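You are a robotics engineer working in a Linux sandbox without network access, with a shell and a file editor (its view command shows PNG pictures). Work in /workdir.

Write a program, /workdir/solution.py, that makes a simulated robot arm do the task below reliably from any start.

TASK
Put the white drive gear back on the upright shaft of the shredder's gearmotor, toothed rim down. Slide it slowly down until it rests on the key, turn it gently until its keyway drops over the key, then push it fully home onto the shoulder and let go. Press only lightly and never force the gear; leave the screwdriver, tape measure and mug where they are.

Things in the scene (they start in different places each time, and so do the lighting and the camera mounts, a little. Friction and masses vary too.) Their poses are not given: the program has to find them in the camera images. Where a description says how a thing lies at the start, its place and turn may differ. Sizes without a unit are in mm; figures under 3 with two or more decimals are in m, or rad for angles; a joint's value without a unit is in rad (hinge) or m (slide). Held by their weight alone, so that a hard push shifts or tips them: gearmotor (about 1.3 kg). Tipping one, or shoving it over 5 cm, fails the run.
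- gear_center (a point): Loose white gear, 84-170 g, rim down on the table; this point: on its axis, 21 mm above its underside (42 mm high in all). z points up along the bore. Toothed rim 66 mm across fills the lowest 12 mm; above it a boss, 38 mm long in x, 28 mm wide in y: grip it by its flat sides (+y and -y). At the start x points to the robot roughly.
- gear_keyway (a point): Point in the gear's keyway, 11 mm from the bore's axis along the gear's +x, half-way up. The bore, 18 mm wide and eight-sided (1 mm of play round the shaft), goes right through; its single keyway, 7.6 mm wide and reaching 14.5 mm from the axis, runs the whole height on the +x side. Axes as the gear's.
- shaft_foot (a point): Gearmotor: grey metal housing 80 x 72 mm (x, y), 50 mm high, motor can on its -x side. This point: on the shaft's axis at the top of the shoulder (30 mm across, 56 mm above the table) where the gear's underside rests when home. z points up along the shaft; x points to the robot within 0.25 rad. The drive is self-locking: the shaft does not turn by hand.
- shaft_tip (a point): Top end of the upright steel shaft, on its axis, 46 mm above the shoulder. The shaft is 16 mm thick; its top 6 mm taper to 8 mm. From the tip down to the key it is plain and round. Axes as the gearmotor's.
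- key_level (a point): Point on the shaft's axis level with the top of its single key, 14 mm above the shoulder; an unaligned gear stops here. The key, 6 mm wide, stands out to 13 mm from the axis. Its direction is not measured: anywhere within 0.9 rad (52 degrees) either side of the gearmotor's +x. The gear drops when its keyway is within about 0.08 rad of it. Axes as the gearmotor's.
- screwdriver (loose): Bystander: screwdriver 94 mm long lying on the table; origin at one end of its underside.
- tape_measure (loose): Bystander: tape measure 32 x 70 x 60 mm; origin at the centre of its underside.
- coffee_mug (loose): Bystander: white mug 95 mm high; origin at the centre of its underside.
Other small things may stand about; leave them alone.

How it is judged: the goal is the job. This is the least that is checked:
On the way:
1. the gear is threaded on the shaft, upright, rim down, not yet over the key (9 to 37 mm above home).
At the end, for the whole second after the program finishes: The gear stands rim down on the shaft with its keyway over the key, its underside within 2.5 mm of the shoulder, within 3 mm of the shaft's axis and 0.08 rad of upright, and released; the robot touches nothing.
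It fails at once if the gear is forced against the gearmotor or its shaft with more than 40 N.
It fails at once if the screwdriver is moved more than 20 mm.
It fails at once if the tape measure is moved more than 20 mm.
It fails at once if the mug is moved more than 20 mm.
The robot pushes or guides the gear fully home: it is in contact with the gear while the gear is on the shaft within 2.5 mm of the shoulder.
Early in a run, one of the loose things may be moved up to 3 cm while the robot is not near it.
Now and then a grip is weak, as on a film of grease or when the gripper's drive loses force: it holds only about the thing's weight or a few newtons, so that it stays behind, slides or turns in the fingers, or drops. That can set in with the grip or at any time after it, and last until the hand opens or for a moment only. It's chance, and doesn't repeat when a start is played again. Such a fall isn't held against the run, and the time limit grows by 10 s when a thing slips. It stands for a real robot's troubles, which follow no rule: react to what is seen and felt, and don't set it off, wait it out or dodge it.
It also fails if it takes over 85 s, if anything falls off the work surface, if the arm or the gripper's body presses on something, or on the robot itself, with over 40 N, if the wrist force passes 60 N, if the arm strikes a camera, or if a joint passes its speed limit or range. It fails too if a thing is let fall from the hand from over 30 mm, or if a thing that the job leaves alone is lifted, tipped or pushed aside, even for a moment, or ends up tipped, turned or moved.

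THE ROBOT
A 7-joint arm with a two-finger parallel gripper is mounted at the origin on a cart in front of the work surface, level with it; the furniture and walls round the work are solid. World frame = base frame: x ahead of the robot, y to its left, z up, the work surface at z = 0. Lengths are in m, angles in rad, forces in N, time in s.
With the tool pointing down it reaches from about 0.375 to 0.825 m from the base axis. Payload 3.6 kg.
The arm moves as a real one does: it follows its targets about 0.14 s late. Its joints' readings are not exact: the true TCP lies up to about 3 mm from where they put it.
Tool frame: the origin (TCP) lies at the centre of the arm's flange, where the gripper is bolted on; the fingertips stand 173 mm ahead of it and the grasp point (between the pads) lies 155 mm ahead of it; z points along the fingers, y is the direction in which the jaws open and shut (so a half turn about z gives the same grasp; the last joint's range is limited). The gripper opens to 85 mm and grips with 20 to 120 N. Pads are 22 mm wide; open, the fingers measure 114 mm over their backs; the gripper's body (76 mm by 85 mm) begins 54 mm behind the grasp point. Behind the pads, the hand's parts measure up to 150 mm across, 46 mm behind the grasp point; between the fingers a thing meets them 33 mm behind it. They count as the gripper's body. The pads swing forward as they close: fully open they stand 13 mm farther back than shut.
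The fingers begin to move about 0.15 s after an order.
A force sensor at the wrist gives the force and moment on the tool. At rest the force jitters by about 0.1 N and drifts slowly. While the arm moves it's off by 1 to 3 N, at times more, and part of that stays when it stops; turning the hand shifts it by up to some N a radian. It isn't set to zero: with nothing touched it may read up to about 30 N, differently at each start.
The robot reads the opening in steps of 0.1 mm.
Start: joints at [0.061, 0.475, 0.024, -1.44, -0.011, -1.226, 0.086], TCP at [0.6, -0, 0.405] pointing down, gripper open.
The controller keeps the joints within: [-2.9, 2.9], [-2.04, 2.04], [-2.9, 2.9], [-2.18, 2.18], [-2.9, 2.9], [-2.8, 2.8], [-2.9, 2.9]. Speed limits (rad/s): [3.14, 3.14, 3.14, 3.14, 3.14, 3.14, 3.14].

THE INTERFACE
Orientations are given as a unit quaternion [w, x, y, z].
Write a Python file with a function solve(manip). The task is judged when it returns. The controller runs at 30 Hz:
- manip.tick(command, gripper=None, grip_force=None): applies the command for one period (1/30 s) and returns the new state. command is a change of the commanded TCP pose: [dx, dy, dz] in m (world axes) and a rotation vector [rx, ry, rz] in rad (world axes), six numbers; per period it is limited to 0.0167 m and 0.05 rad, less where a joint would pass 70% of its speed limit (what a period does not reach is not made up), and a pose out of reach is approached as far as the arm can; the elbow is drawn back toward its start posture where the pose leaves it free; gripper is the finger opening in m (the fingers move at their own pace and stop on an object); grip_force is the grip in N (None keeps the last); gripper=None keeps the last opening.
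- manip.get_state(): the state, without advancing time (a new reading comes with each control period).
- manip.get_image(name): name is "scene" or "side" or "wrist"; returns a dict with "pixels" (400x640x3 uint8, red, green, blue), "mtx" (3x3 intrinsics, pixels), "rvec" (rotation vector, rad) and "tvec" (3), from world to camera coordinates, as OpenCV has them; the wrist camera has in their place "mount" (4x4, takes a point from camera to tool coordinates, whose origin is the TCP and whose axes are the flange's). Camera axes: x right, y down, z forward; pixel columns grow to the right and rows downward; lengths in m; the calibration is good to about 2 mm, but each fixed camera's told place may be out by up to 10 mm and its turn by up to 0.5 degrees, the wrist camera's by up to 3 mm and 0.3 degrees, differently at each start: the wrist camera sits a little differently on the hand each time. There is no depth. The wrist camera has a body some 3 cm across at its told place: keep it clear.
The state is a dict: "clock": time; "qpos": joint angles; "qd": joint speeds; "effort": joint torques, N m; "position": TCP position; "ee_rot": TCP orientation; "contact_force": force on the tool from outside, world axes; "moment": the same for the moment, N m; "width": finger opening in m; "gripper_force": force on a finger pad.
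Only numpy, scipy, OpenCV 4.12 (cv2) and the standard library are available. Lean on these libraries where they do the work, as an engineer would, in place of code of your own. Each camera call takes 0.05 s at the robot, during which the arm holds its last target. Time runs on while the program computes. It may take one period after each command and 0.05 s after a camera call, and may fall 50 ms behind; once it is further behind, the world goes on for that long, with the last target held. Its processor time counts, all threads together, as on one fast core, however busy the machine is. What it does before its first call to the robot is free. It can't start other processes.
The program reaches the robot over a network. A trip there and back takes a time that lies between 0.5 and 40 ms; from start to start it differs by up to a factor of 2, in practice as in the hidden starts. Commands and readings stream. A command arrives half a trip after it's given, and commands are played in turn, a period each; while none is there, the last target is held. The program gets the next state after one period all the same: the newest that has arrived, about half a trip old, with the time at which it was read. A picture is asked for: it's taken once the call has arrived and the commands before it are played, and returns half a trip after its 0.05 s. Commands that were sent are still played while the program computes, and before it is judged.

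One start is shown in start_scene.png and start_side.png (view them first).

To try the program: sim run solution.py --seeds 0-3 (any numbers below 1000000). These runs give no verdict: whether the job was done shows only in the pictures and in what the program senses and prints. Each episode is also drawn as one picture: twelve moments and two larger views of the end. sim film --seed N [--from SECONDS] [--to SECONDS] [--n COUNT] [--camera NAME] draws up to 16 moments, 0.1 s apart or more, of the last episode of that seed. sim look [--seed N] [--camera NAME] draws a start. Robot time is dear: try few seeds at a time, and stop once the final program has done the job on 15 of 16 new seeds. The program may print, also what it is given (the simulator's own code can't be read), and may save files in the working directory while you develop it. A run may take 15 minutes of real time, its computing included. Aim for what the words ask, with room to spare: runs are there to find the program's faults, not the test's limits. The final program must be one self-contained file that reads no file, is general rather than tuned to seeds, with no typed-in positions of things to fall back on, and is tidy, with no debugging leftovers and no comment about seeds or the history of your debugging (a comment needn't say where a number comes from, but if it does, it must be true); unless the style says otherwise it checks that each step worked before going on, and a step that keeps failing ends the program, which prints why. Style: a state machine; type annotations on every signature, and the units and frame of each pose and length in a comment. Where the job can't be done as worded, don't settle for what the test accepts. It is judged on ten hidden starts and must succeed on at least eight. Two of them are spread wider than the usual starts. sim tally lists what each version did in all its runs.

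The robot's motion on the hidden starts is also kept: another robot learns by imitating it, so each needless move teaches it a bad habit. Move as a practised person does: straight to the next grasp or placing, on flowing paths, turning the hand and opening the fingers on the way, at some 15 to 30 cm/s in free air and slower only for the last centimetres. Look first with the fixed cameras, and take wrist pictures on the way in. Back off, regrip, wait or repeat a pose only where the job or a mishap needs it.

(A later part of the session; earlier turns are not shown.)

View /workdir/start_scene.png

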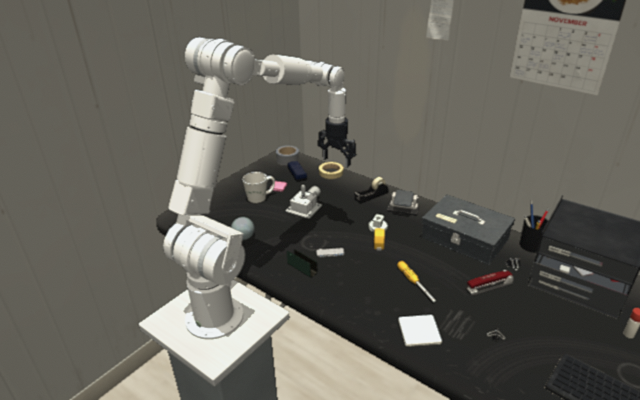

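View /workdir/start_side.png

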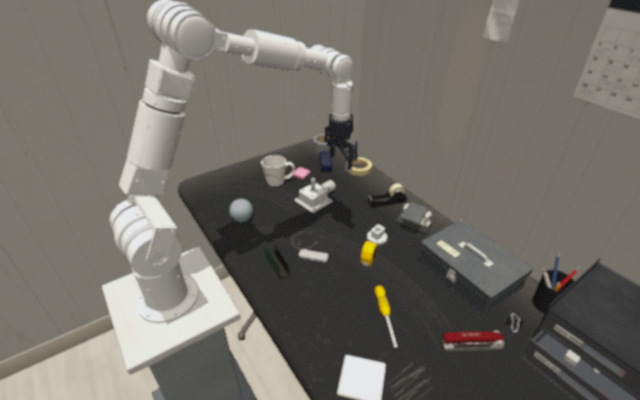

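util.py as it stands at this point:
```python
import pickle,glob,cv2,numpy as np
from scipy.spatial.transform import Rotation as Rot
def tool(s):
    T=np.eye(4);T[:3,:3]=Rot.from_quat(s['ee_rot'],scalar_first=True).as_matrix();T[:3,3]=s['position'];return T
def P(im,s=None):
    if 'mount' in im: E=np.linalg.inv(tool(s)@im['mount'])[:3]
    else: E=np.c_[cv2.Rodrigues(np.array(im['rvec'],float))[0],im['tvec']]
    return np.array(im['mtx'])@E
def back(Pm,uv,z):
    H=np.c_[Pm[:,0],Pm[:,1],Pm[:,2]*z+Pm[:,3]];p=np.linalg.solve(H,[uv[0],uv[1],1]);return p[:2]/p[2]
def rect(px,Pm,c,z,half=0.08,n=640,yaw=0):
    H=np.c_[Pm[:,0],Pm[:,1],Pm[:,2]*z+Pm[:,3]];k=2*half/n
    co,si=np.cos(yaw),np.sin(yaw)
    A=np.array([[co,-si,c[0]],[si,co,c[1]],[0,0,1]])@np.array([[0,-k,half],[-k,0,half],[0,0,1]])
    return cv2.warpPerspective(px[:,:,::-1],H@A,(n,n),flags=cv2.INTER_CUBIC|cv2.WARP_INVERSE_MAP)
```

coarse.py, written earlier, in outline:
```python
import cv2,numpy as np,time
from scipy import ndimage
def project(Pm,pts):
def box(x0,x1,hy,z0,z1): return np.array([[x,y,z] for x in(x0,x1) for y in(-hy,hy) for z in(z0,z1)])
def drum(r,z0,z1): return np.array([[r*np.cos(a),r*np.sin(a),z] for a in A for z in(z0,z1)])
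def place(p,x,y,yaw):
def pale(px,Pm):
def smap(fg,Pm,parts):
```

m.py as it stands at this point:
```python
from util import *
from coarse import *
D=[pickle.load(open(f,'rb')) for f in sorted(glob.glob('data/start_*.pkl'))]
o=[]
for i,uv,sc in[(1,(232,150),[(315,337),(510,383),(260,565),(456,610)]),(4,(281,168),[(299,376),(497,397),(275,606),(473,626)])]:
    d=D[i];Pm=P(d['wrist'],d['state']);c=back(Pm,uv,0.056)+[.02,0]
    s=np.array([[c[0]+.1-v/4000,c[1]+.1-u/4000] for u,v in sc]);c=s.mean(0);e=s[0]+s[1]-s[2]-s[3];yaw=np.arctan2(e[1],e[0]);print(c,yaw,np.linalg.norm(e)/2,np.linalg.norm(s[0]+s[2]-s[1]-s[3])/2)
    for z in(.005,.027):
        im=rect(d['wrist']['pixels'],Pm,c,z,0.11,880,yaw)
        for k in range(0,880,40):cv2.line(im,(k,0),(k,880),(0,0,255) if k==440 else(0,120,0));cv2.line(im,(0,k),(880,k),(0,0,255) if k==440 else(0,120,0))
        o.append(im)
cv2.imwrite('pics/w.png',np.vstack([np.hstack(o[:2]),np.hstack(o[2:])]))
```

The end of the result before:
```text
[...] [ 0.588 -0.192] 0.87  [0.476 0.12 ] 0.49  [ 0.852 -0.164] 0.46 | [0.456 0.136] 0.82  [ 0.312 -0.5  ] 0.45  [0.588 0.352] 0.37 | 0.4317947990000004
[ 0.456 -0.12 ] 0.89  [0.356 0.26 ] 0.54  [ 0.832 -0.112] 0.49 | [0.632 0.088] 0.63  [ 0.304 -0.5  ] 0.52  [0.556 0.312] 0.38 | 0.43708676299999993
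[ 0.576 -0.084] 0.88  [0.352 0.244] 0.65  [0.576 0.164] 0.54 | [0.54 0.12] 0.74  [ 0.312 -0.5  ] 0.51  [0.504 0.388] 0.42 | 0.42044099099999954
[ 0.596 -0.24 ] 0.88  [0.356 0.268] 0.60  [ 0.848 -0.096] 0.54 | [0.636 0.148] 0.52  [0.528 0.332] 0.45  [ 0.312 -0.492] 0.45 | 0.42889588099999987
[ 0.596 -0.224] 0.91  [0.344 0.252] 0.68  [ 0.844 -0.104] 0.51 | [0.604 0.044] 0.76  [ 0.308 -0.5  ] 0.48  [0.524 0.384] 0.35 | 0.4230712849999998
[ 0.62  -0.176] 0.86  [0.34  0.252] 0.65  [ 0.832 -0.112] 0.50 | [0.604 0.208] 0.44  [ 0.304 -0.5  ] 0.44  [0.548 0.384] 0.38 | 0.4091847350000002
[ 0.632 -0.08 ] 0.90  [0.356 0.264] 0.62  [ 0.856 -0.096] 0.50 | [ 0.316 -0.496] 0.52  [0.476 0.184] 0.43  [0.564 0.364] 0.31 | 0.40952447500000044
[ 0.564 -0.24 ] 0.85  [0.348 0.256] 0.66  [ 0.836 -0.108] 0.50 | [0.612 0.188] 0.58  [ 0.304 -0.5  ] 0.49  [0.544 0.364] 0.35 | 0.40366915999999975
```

```bash
cd /workdir; cat > probe2.py <<'E'
import sys;sys.path.insert(0,'/workdir')
import numpy as np,pickle,time
from util import *
from coarse import *
def solve(manip):
    log=[];pics=[]
    def pic(n='wrist',tag=''):
        a=manip.get_state();im=manip.get_image(n);b=manip.get_state();pics.append(dict(im=im,before=a,after=b,tag=tag,n=n,k=len(log)));return im
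    v=[pic(n) for n in('scene','side')];pic(tag='start')
    v=[(pale(i['pixels'],P(i)),P(i)) for i in v]
    g=find(v,GEAR)[0][0];m=[a for a,b in find(v,MOTOR) if a[0]>.38][0]
    cur=np.array([.6,0,.405,0.])
    def go(goal,T,shots=(),gr=None):
        nonlocal cur
        a=cur.copy();n=int(T*30)
        for i in range(1,n+1):
            u=i/n;p=a+(goal-a)*(10*u**3-15*u**4+6*u**5);d=p-cur;cur=p
            log.append((cur.copy(),manip.tick([*d[:3],0,0,d[3]],gr)))
            if i in[int(s*n) for s in shots]:pic(tag='move')
        for i in range(12):log.append((cur.copy(),manip.tick([0]*6)))
        pic(tag='still')
    go(np.array([*g,.29,0]),1.5,(.5,.7,.9),.055)
    go(np.array([*g,.24,0]),.5)
    go(np.array([*g,.30,0]),.5)
    go(np.array([*m,.31,.6]),1.8,(.5,.6,.7,.85),.028)
    pickle.dump(dict(log=log,pics=pics,g=g,m=m),open(f'/workdir/data/hov_{g[0]:.3f}_{g[1]:.3f}.pkl','wb'))
E
sim run probe2.py --seeds 1-4; ls data
```

```text
seed 1: ran (8.26 s, 0.14 s of it while the program computed)
  peaks (forces smoothed over 0.04 s; joint_speed as a share of its limit): {'wrist_N': 3.68, 'joint_speed': 0.19}
seed 2: ran (8.26 s, 0.13 s of it while the program computed)
  peaks (forces smoothed over 0.04 s; joint_speed as a share of its limit): {'wrist_N': 4.24, 'joint_speed': 0.18}
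seed 3: ran (8.16 s, 0.14 s of it while the program computed)
  peaks (forces smoothed over 0.04 s; joint_speed as a share of its limit): {'wrist_N': 1.83, 'joint_speed': 0.14}
seed 4: ran (8.22 s, 0.14 s of it while the program computed)
  peaks (forces smoothed over 0.04 s; joint_speed as a share of its limit): {'wrist_N': 2.66, 'joint_speed': 0.18}
seed 1 drawn, picture: /workdir/pics/film_12_1.png
seed 2 drawn, picture: /workdir/pics/film_12_2.png
seed 3 drawn, picture: /workdir/pics/film_12_3.png
seed 4 drawn, picture: /workdir/pics/film_12_4.png
4 run
hov_0.576_-0.084.pkl
hov_0.588_-0.196.pkl
hov_0.600_-0.240.pkl
hov_0.620_-0.176.pkl
start_1799221688582326266.pkl
start_1799221688595692646.pkl
start_1799221689067307333.pkl
start_1799221689116234148.pkl
start_1799221695002988519.pkl
start_1799221695034271591.pkl
start_1799221695138332726.pkl
start_1799221695549840300.pkl
```

```bash
cd /workdir; cat > m.py <<'E'
from util import *
np.set_printoptions(precision=4,suppress=True,linewidth=170)
D=[pickle.load(open(f,'rb')) for f in sorted(glob.glob('data/hov_*.pkl'))]
cv2.imwrite('pics/w.png',np.vstack([np.hstack([d['pics'][i]['im']['pixels'][:,:,::-1] for i in(6,7,11)]) for d in D]))
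cv2.imwrite('pics/s.png',np.vstack([np.hstack([d['pics'][i]['im']['pixels'][:,:,::-1] for i in(10,12,13)]) for d in D]))
d=D[0]
for p in d['pics']:print(p['tag'],p['k'],p['before']['clock'],p['after']['clock'],p['before']['position'],p['after']['position'])
for c,s in d['log'][::4]:print(round(s['clock'],3),c,s['position'],s['contact_force'],s['moment'],Rot.from_matrix(tool(s)[:3,:3]@np.diag([1,-1,-1])).as_rotvec(),round(s['width'],4))
E
python3 m.py
```

View /workdir/pics/w.png

View /workdir/pics/s.png

```text
 0 0.0 0.0583 [0.6003 0.0009 0.4043] [0.6003 0.0009 0.4043]
 0 0.0583 0.1167 [0.6003 0.0009 0.4043] [0.6003 0.0009 0.4043]
start 0 0.1167 0.175 [0.6003 0.0009 0.4043] [0.6003 0.0009 0.4043]
move 22 1.05 1.1083 [ 0.5926 -0.0258  0.37  ] [ 0.591  -0.0317  0.3621]
move 31 1.4083 1.4667 [ 0.5836 -0.0595  0.3275] [ 0.5821 -0.0644  0.3201]
move 40 1.7667 1.825 [ 0.5776 -0.0774  0.2974] [ 0.577  -0.0799  0.2944]
still 57 2.3917 2.45 [ 0.5759 -0.0844  0.2898] [ 0.5759 -0.0844  0.2897]
still 84 3.35 3.4083 [ 0.576  -0.0844  0.2399] [ 0.576  -0.0844  0.2399]
still 111 4.3083 4.3667 [ 0.5759 -0.083   0.2988] [ 0.5759 -0.083   0.299 ]
move 138 5.2667 5.325 [ 0.5634 -0.0105  0.3035] [0.5613 0.0014 0.304 ]
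move 143 5.4917 5.55 [0.5566 0.0292 0.3052] [0.5549 0.0363 0.3057]
move 148 5.7167 5.775 [0.5509 0.0578 0.3067] [0.5493 0.0677 0.3072]
move 156 6.0417 6.1 [0.5438 0.1002 0.3087] [0.5427 0.1057 0.309 ]
still 177 6.8 6.8583 [0.5394 0.1198 0.3109] [0.5395 0.1198 0.3112]
0.35 [ 0.6   -0.     0.405  0.   ] [0.6003 0.0009 0.4043] [ 5.4552 -0.0487  0.5075] [-0.0062 -0.0754  0.0099] [ 0.0046 -0.0013  0.0011] 0.0855
0.483 [ 0.5997 -0.001   0.4037  0.    ] [0.6003 0.0009 0.4044] [ 5.6132 -0.1225  0.7503] [-0.0012 -0.0787  0.0138] [ 0.0046 -0.0013  0.0011] 0.0849
0.617 [ 0.5986 -0.0049  0.3983  0.    ] [0.6006 0.0005 0.4044] [ 5.2404 -0.1788  1.0346] [ 0.0075 -0.0611  0.0071] [ 0.0037 -0.0036  0.0022] 0.0675
0.75 [ 0.5964 -0.0125  0.3879  0.    ] [ 0.5992 -0.0009  0.4004] [5.4455 1.496  0.4999] [ 0.1092 -0.0612  0.0109] [ 0.0024 -0.0066  0.0069] 0.0551
0.883 [ 0.5933 -0.0235  0.3728  0.    ] [ 0.5965 -0.0103  0.3907] [5.742  0.7005 0.4517] [ 0.0066 -0.072   0.0092] [-0.0001 -0.0065  0.0049] 0.0549
1.017 [ 0.5895 -0.0368  0.3547  0.    ] [ 0.5935 -0.0225  0.3746] [5.6134 0.7389 0.2271] [ 0.0074 -0.0721  0.009 ] [-0.0008 -0.0036  0.0027] 0.0549
1.208 [ 0.5855 -0.0507  0.3356  0.    ] [ 0.5886 -0.0416  0.3521] [ 5.2205 -0.4526  0.5804] [-0.008  -0.0601  0.0144] [-0.0007  0.0002 -0.0037] 0.0549
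1.342 [ 0.5819 -0.0635  0.318   0.    ] [ 0.5854 -0.0539  0.3363] [ 5.8666 -0.527   1.2491] [-0.0227 -0.0786  0.0126] [-0.0005 -0.0007 -0.0055] 0.0549
1.533 [ 0.5789 -0.0738  0.304   0.    ] [ 0.5806 -0.0685  0.3141] [ 5.274  -1.3041 -0.1326] [-0.0346 -0.0627  0.0095] [-0.0005  0.0022 -0.0042] 0.0549
1.667 [ 0.577  -0.0804  0.2949  0.    ] [ 0.5789 -0.0734  0.3043] [5.0816 0.0109 0.281 ] [ 0.0109 -0.074   0.0106] [0.0001 0.0013 0.0001] 0.0549
1.858 [ 0.5761 -0.0835  0.2907  0.    ] [ 0.5767 -0.0813  0.2932] [ 5.489  -0.735  -0.0165] [-0.0027 -0.0779  0.0125] [0.0001 0.0012 0.0001] 0.0549
1.992 [ 0.576 -0.084  0.29   0.   ] [ 0.5761 -0.0841  0.2908] [5.5966 0.0132 0.1255] [ 0.0045 -0.0784  0.0017] [-0.0003  0.0004 -0.0014] 0.0549
2.125 [ 0.576 -0.084  0.29   0.   ] [ 0.576  -0.0844  0.2899] [ 5.645  -0.0537 -0.0549] [ 0.002  -0.07    0.0059] [-0.0001  0.0001 -0.0009] 0.0549
2.258 [ 0.576 -0.084  0.29   0.   ] [ 0.5759 -0.0844  0.2898] [ 5.6342 -0.1235 -0.2097] [-0.0012 -0.0728  0.0058] [-0.0001 -0.     -0.0007] 0.0549
2.392 [ 0.576 -0.084  0.29   0.   ] [ 0.5759 -0.0844  0.2898] [ 5.4056 -0.1363  0.2018] [ 0.0054 -0.0746  0.0093] [-0.0001 -0.     -0.0007] 0.0549
2.583 [ 0.576  -0.084   0.2839  0.    ] [ 0.576  -0.0844  0.2895] [ 5.4755 -0.3665  0.0851] [-0.002  -0.0691  0.0101] [-0.0002 -0.0003 -0.0007] 0.0549
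2.717 [ 0.576  -0.084   0.2619  0.    ] [ 0.5762 -0.0843  0.2821] [5.8394 0.0816 0.7764] [-0.006  -0.0754  0.009 ] [-0.0004 -0.0015 -0.0003] 0.0549
2.85 [ 0.576  -0.084   0.2429  0.    ] [ 0.5762 -0.0838  0.2622] [ 6.271  -0.2785  0.1833] [ 0.0014 -0.0799  0.0122] [ 0.     -0.0001  0.0004] 0.0549
2.983 [ 0.576 -0.084  0.24   0.   ] [ 0.5759 -0.0839  0.2449] [ 5.4851 -0.2211 -0.8447] [-0.0035 -0.0721  0.0065] [0.0004 0.0019 0.0001] 0.0549
3.117 [ 0.576 -0.084  0.24   0.   ] [ 0.576  -0.0843  0.2403] [ 5.4926 -0.1924 -0.0271] [-0.0242 -0.0677  0.0079] [ 0.0003  0.0007 -0.0005] 0.0549
3.25 [ 0.576 -0.084  0.24   0.   ] [ 0.5761 -0.0843  0.2399] [ 5.7159 -0.0858  0.1508] [ 0.0018 -0.0732  0.0045] [ 0.0001 -0.0003 -0.0003] 0.0549
3.442 [ 0.576  -0.084   0.2402  0.    ] [ 0.576  -0.0844  0.2398] [ 5.3163 -0.4259  0.3869] [-0.0053 -0.069   0.0024] [ 0.     -0.0003 -0.0007] 0.0549
3.575 [ 0.576  -0.084   0.2526  0.    ] [ 0.576  -0.0842  0.2398] [ 5.4404 -0.302   0.312 ] [ 0.0017 -0.0829  0.0082] [ 0.     -0.     -0.0003] 0.0549
3.708 [ 0.576 -0.084  0.281  0.   ] [ 0.5738 -0.0841  0.2491] [ 5.0028  0.2291 -0.9129] [ 0.0023 -0.029   0.0046] [ 0.0012  0.0125 -0.0005] 0.0549
3.842 [ 0.576  -0.084   0.2988  0.    ] [ 0.5752 -0.0839  0.2748] [ 5.7564 -0.2498  0.7419] [-0.0077 -0.081   0.0046] [ 0.0013  0.0058 -0.0003] 0.0549
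3.975 [ 0.576 -0.084  0.3    0.   ] [ 0.5755 -0.0837  0.2924] [ 5.4677 -0.7053  1.5717] [-0.0026 -0.0773  0.0086] [ 0.0012  0.0027 -0.0005] 0.0549
4.108 [ 0.576 -0.084  0.3    0.   ] [ 0.5756 -0.0833  0.2972] [ 5.4296 -0.2249  0.5498] [ 0.0084 -0.0769  0.0073] [0.0004 0.0025 0.0005] 0.0549
4.242 [ 0.576 -0.084  0.3    0.   ] [ 0.5758 -0.0832  0.2985] [ 5.6612 -0.082   0.1525] [-0.008  -0.0712  0.0046] [-0.      0.0019  0.001 ] 0.0549
4.433 [ 0.576  -0.0839  0.3     0.0003] [ 0.576  -0.0832  0.2992] [ 5.2168 -0.343   0.3992] [ 0.0001 -0.0686  0.0068] [0.     0.0008 0.0012] 0.0549
4.567 [ 0.5756 -0.0816  0.3001  0.0069] [ 0.576  -0.0835  0.2995] [ 5.2002 -0.0645  0.3524] [-0.0062 -0.0693  0.0062] [-0.      0.0003  0.001 ] 0.0504
4.7 [ 0.5743 -0.0744  0.3005  0.0283] [ 0.5761 -0.083   0.3006] [5.3894 0.0688 0.5413] [-0.0046 -0.0618  0.0111] [-0.0001 -0.0016  0.0046] 0.0305
4.833 [ 0.5719 -0.0608  0.3011  0.0681] [ 0.5751 -0.0762  0.3013] [ 5.3599  0.3232 -0.6056] [-0.0182 -0.0745  0.0101] [-0.0003 -0.0026  0.0256] 0.0279
4.967 [ 0.5684 -0.0412  0.3021  0.1259] [ 0.5724 -0.0619  0.3014] [ 5.1984 -0.4258 -0.1374] [-0.025  -0.0662  0.0046] [-0.0001 -0.0013  0.0664] 0.0279
5.1 [ 0.5641 -0.0166  0.3033  0.1982] [ 0.5689 -0.0418  0.3021] [ 5.2586 -1.4408  0.0747] [-0.0251 -0.0681  0.0003] [ 0.     -0.0007  0.1244] 0.0279
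5.233 [0.5592 0.0109 0.3047 0.2792] [ 0.5646 -0.0172  0.3032] [ 5.1909 -1.9432  0.6148] [-0.0116 -0.0704  0.0018] [ 0.0001 -0.0004  0.1962] 0.0279
5.425 [0.5543 0.0391 0.306  0.362 ] [0.5584 0.0211 0.3047] [4.9103 3.2749 0.5895] [ 0.2201 -0.0466  0.001 ] [ 0.0013 -0.0001  0.3018] 0.0279
5.617 [0.5496 0.0654 0.3073 0.4394] [0.5533 0.0447 0.3062] [5.5163 0.082  0.1742] [-0.0008 -0.0649 -0.0075] [-0.0001 -0.0001  0.3797] 0.0279
5.808 [0.5457 0.0877 0.3084 0.5051] [0.5484 0.0734 0.3074] [4.9817 0.1458 0.24  ] [ 0.0094 -0.0644 -0.0096] [ 0.0001 -0.0004  0.4626] 0.0279
5.942 [0.5428 0.1044 0.3092 0.5542] [0.5455 0.091  0.3081] [5.4556 0.5283 0.1826] [-0.0089 -0.0635 -0.0129] [ 0.0001 -0.0015  0.5113] 0.0279
6.133 [0.5409 0.1148 0.3097 0.5846] [0.5421 0.1088 0.3091] [ 5.2747 -0.4871  0.2941] [ 0.0113 -0.0634 -0.0112] [-0.     -0.0009  0.5657] 0.0279
6.267 [0.5401 0.1193 0.31   0.5978] [0.5407 0.1153 0.3092] [4.8512 0.436  0.1668] [ 0.0005 -0.0715 -0.0141] [0.     0.0002 0.5853] 0.0279
6.4 [0.54 0.12 0.31 0.6 ] [0.5396 0.1195 0.3093] [ 5.3374  0.5272 -0.1981] [ 0.0058 -0.0655 -0.0214] [-0.0005  0.0011  0.599 ] 0.0279
6.533 [0.54 0.12 0.31 0.6 ] [0.5389 0.12   0.3093] [4.646  0.0902 0.549 ] [ 0.0029 -0.066  -0.0135] [-0.0011  0.0017  0.6019] 0.0279
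6.667 [0.54 0.12 0.31 0.6 ] [0.539  0.1198 0.3101] [5.3085 0.2862 0.5625] [ 0.0024 -0.073  -0.0168] [-0.0008  0.0006  0.601 ] 0.0279
6.8 [0.54 0.12 0.31 0.6 ] [0.5394 0.1198 0.3109] [ 4.9854 -0.1778  0.2718] [ 0.0092 -0.0717 -0.0114] [-0.0006 -0.0016  0.6004] 0.0279
```

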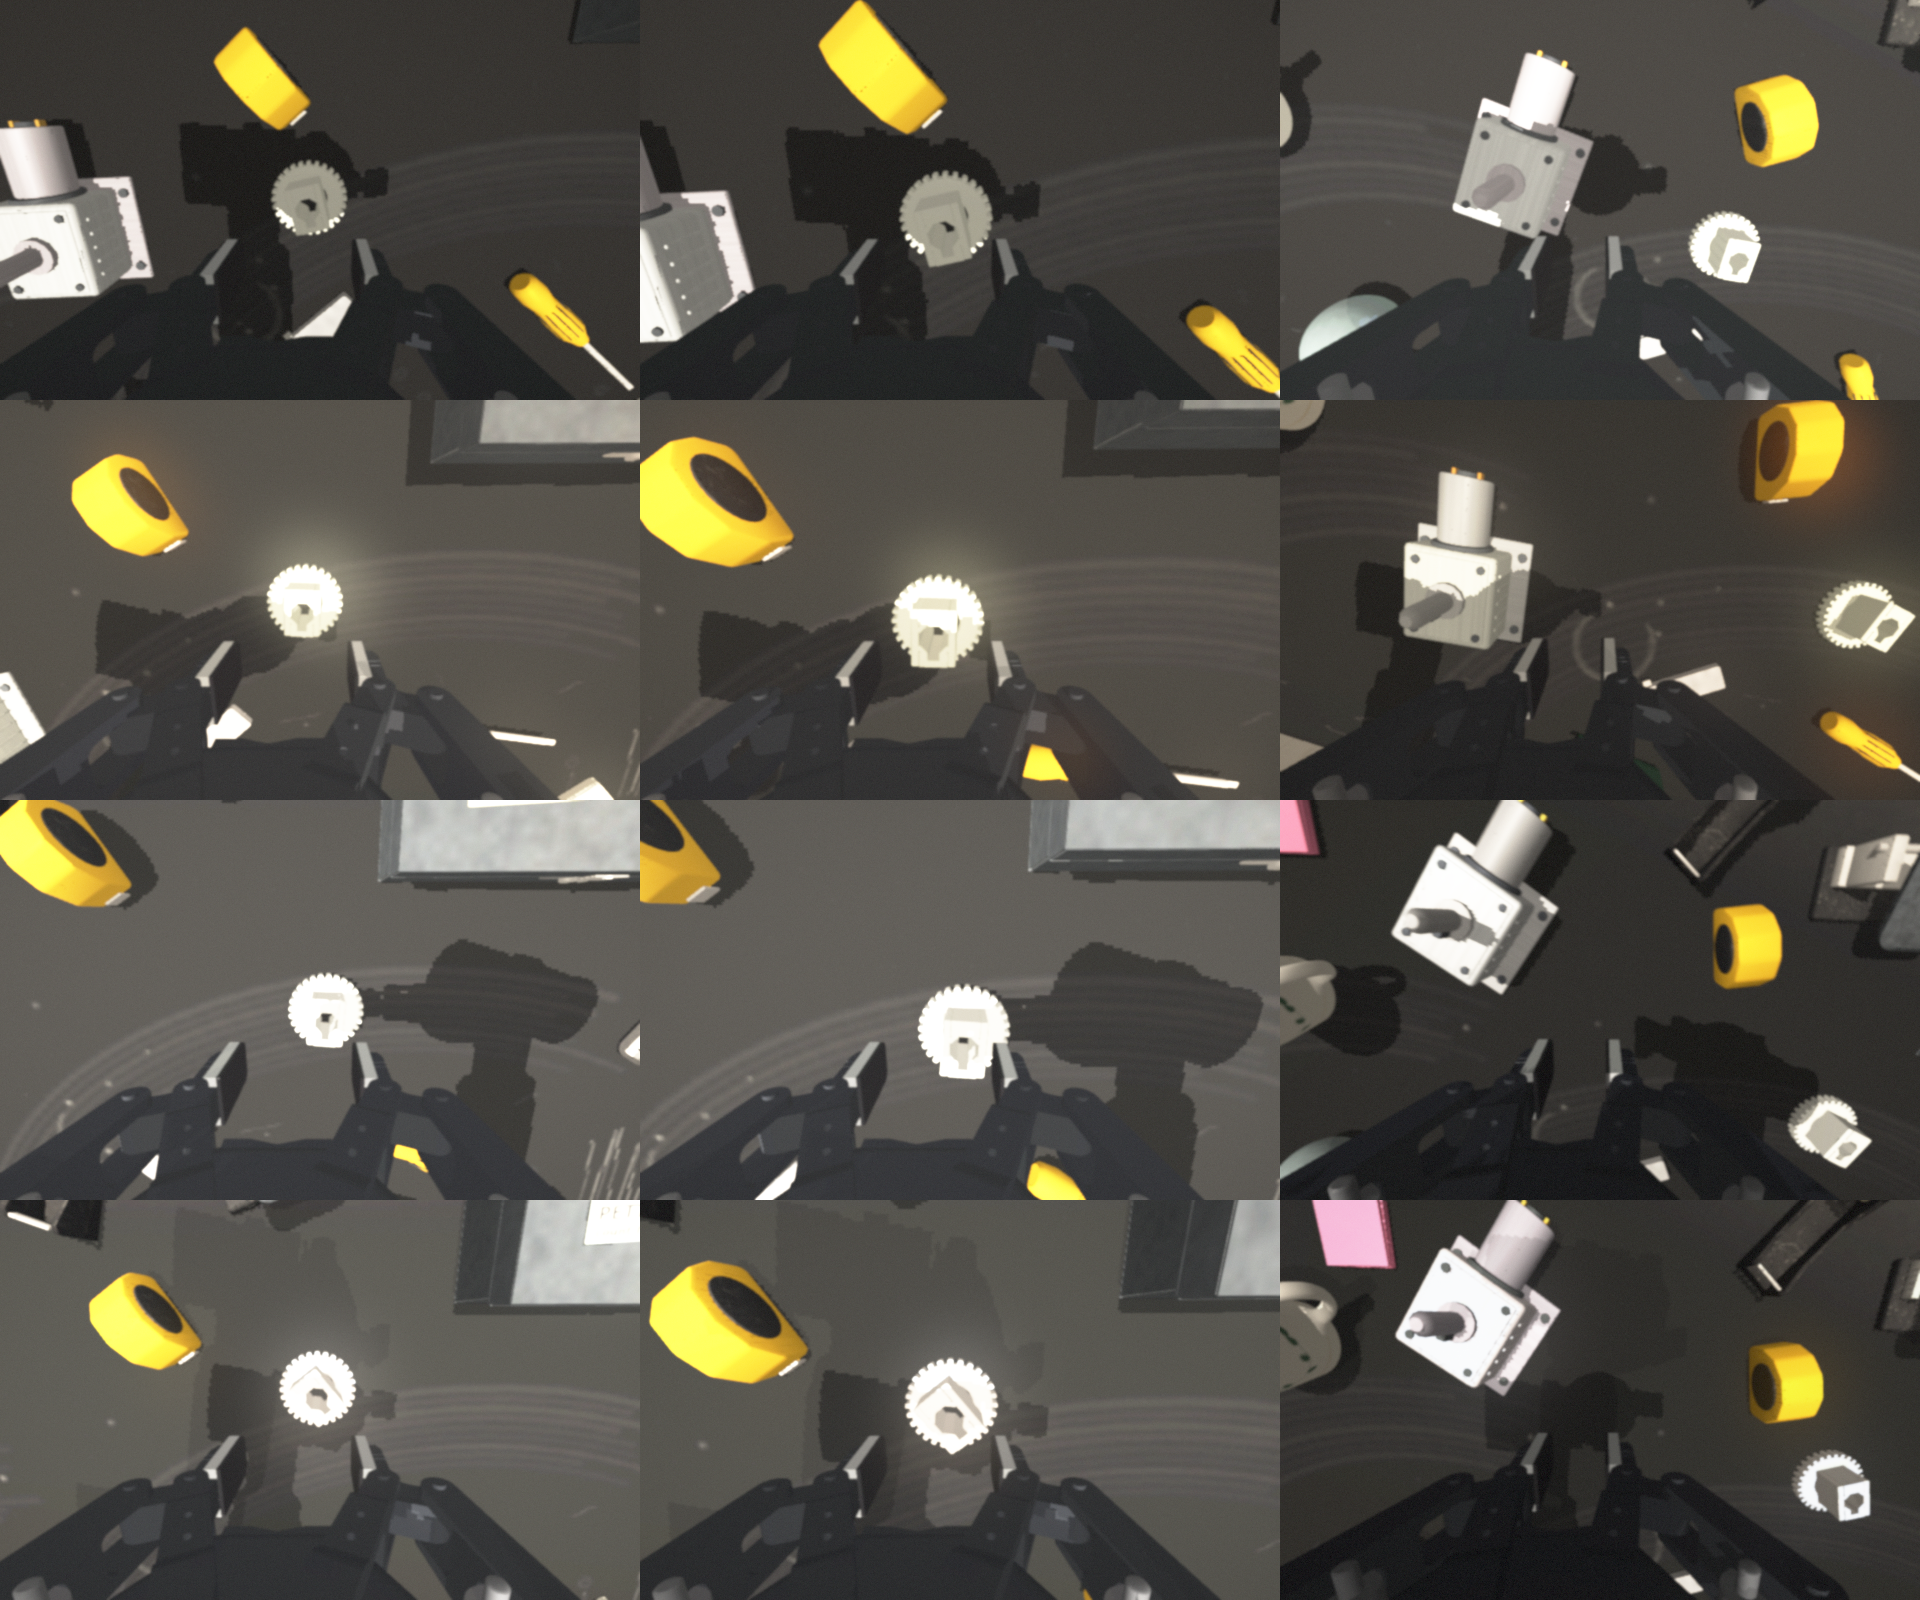

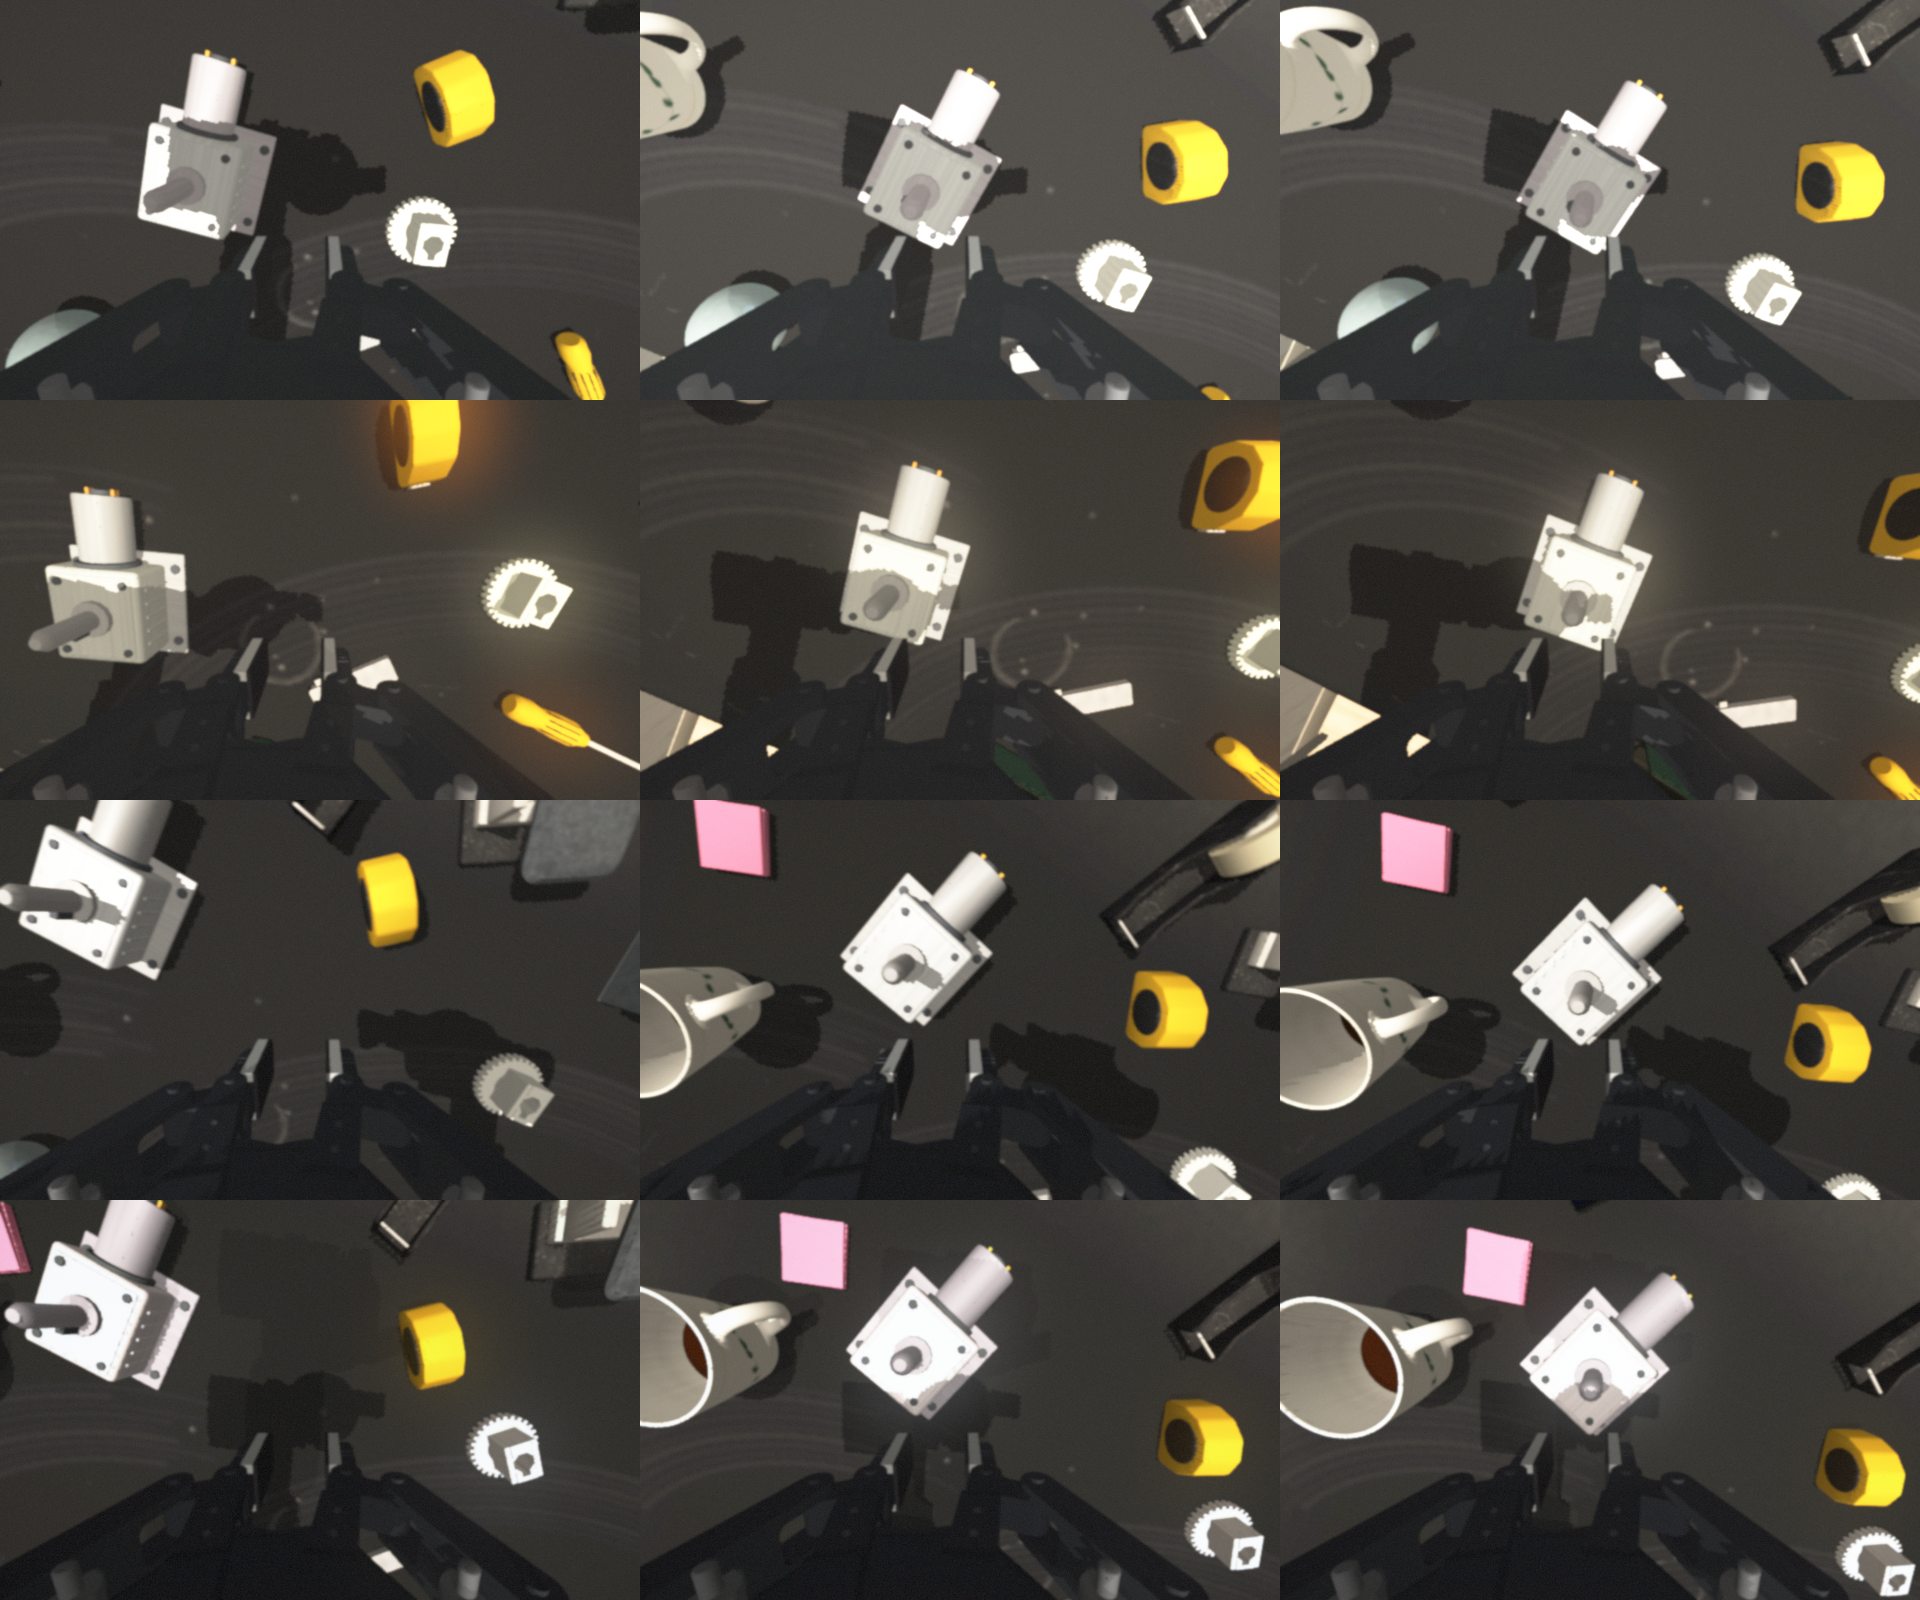

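```bash
cd /workdir; cat > m.py <<'E'
from util import *
D=[pickle.load(open(f,'rb')) for f in sorted(glob.glob('data/hov_*.pkl'))]
R=[]
for i,z in((7,.012),(7,.042),(4,.042)):
  o=[]
  for d in D:
    p=d['pics'][i];o.append(rect(p['im']['pixels'],P(p['im'],p['after']),d['g'],z,.06,480))
  R.append(np.hstack(o))
cv2.imwrite('pics/w.png',np.vstack(R))
E
python3 m.py
```

View /workdir/pics/w.png

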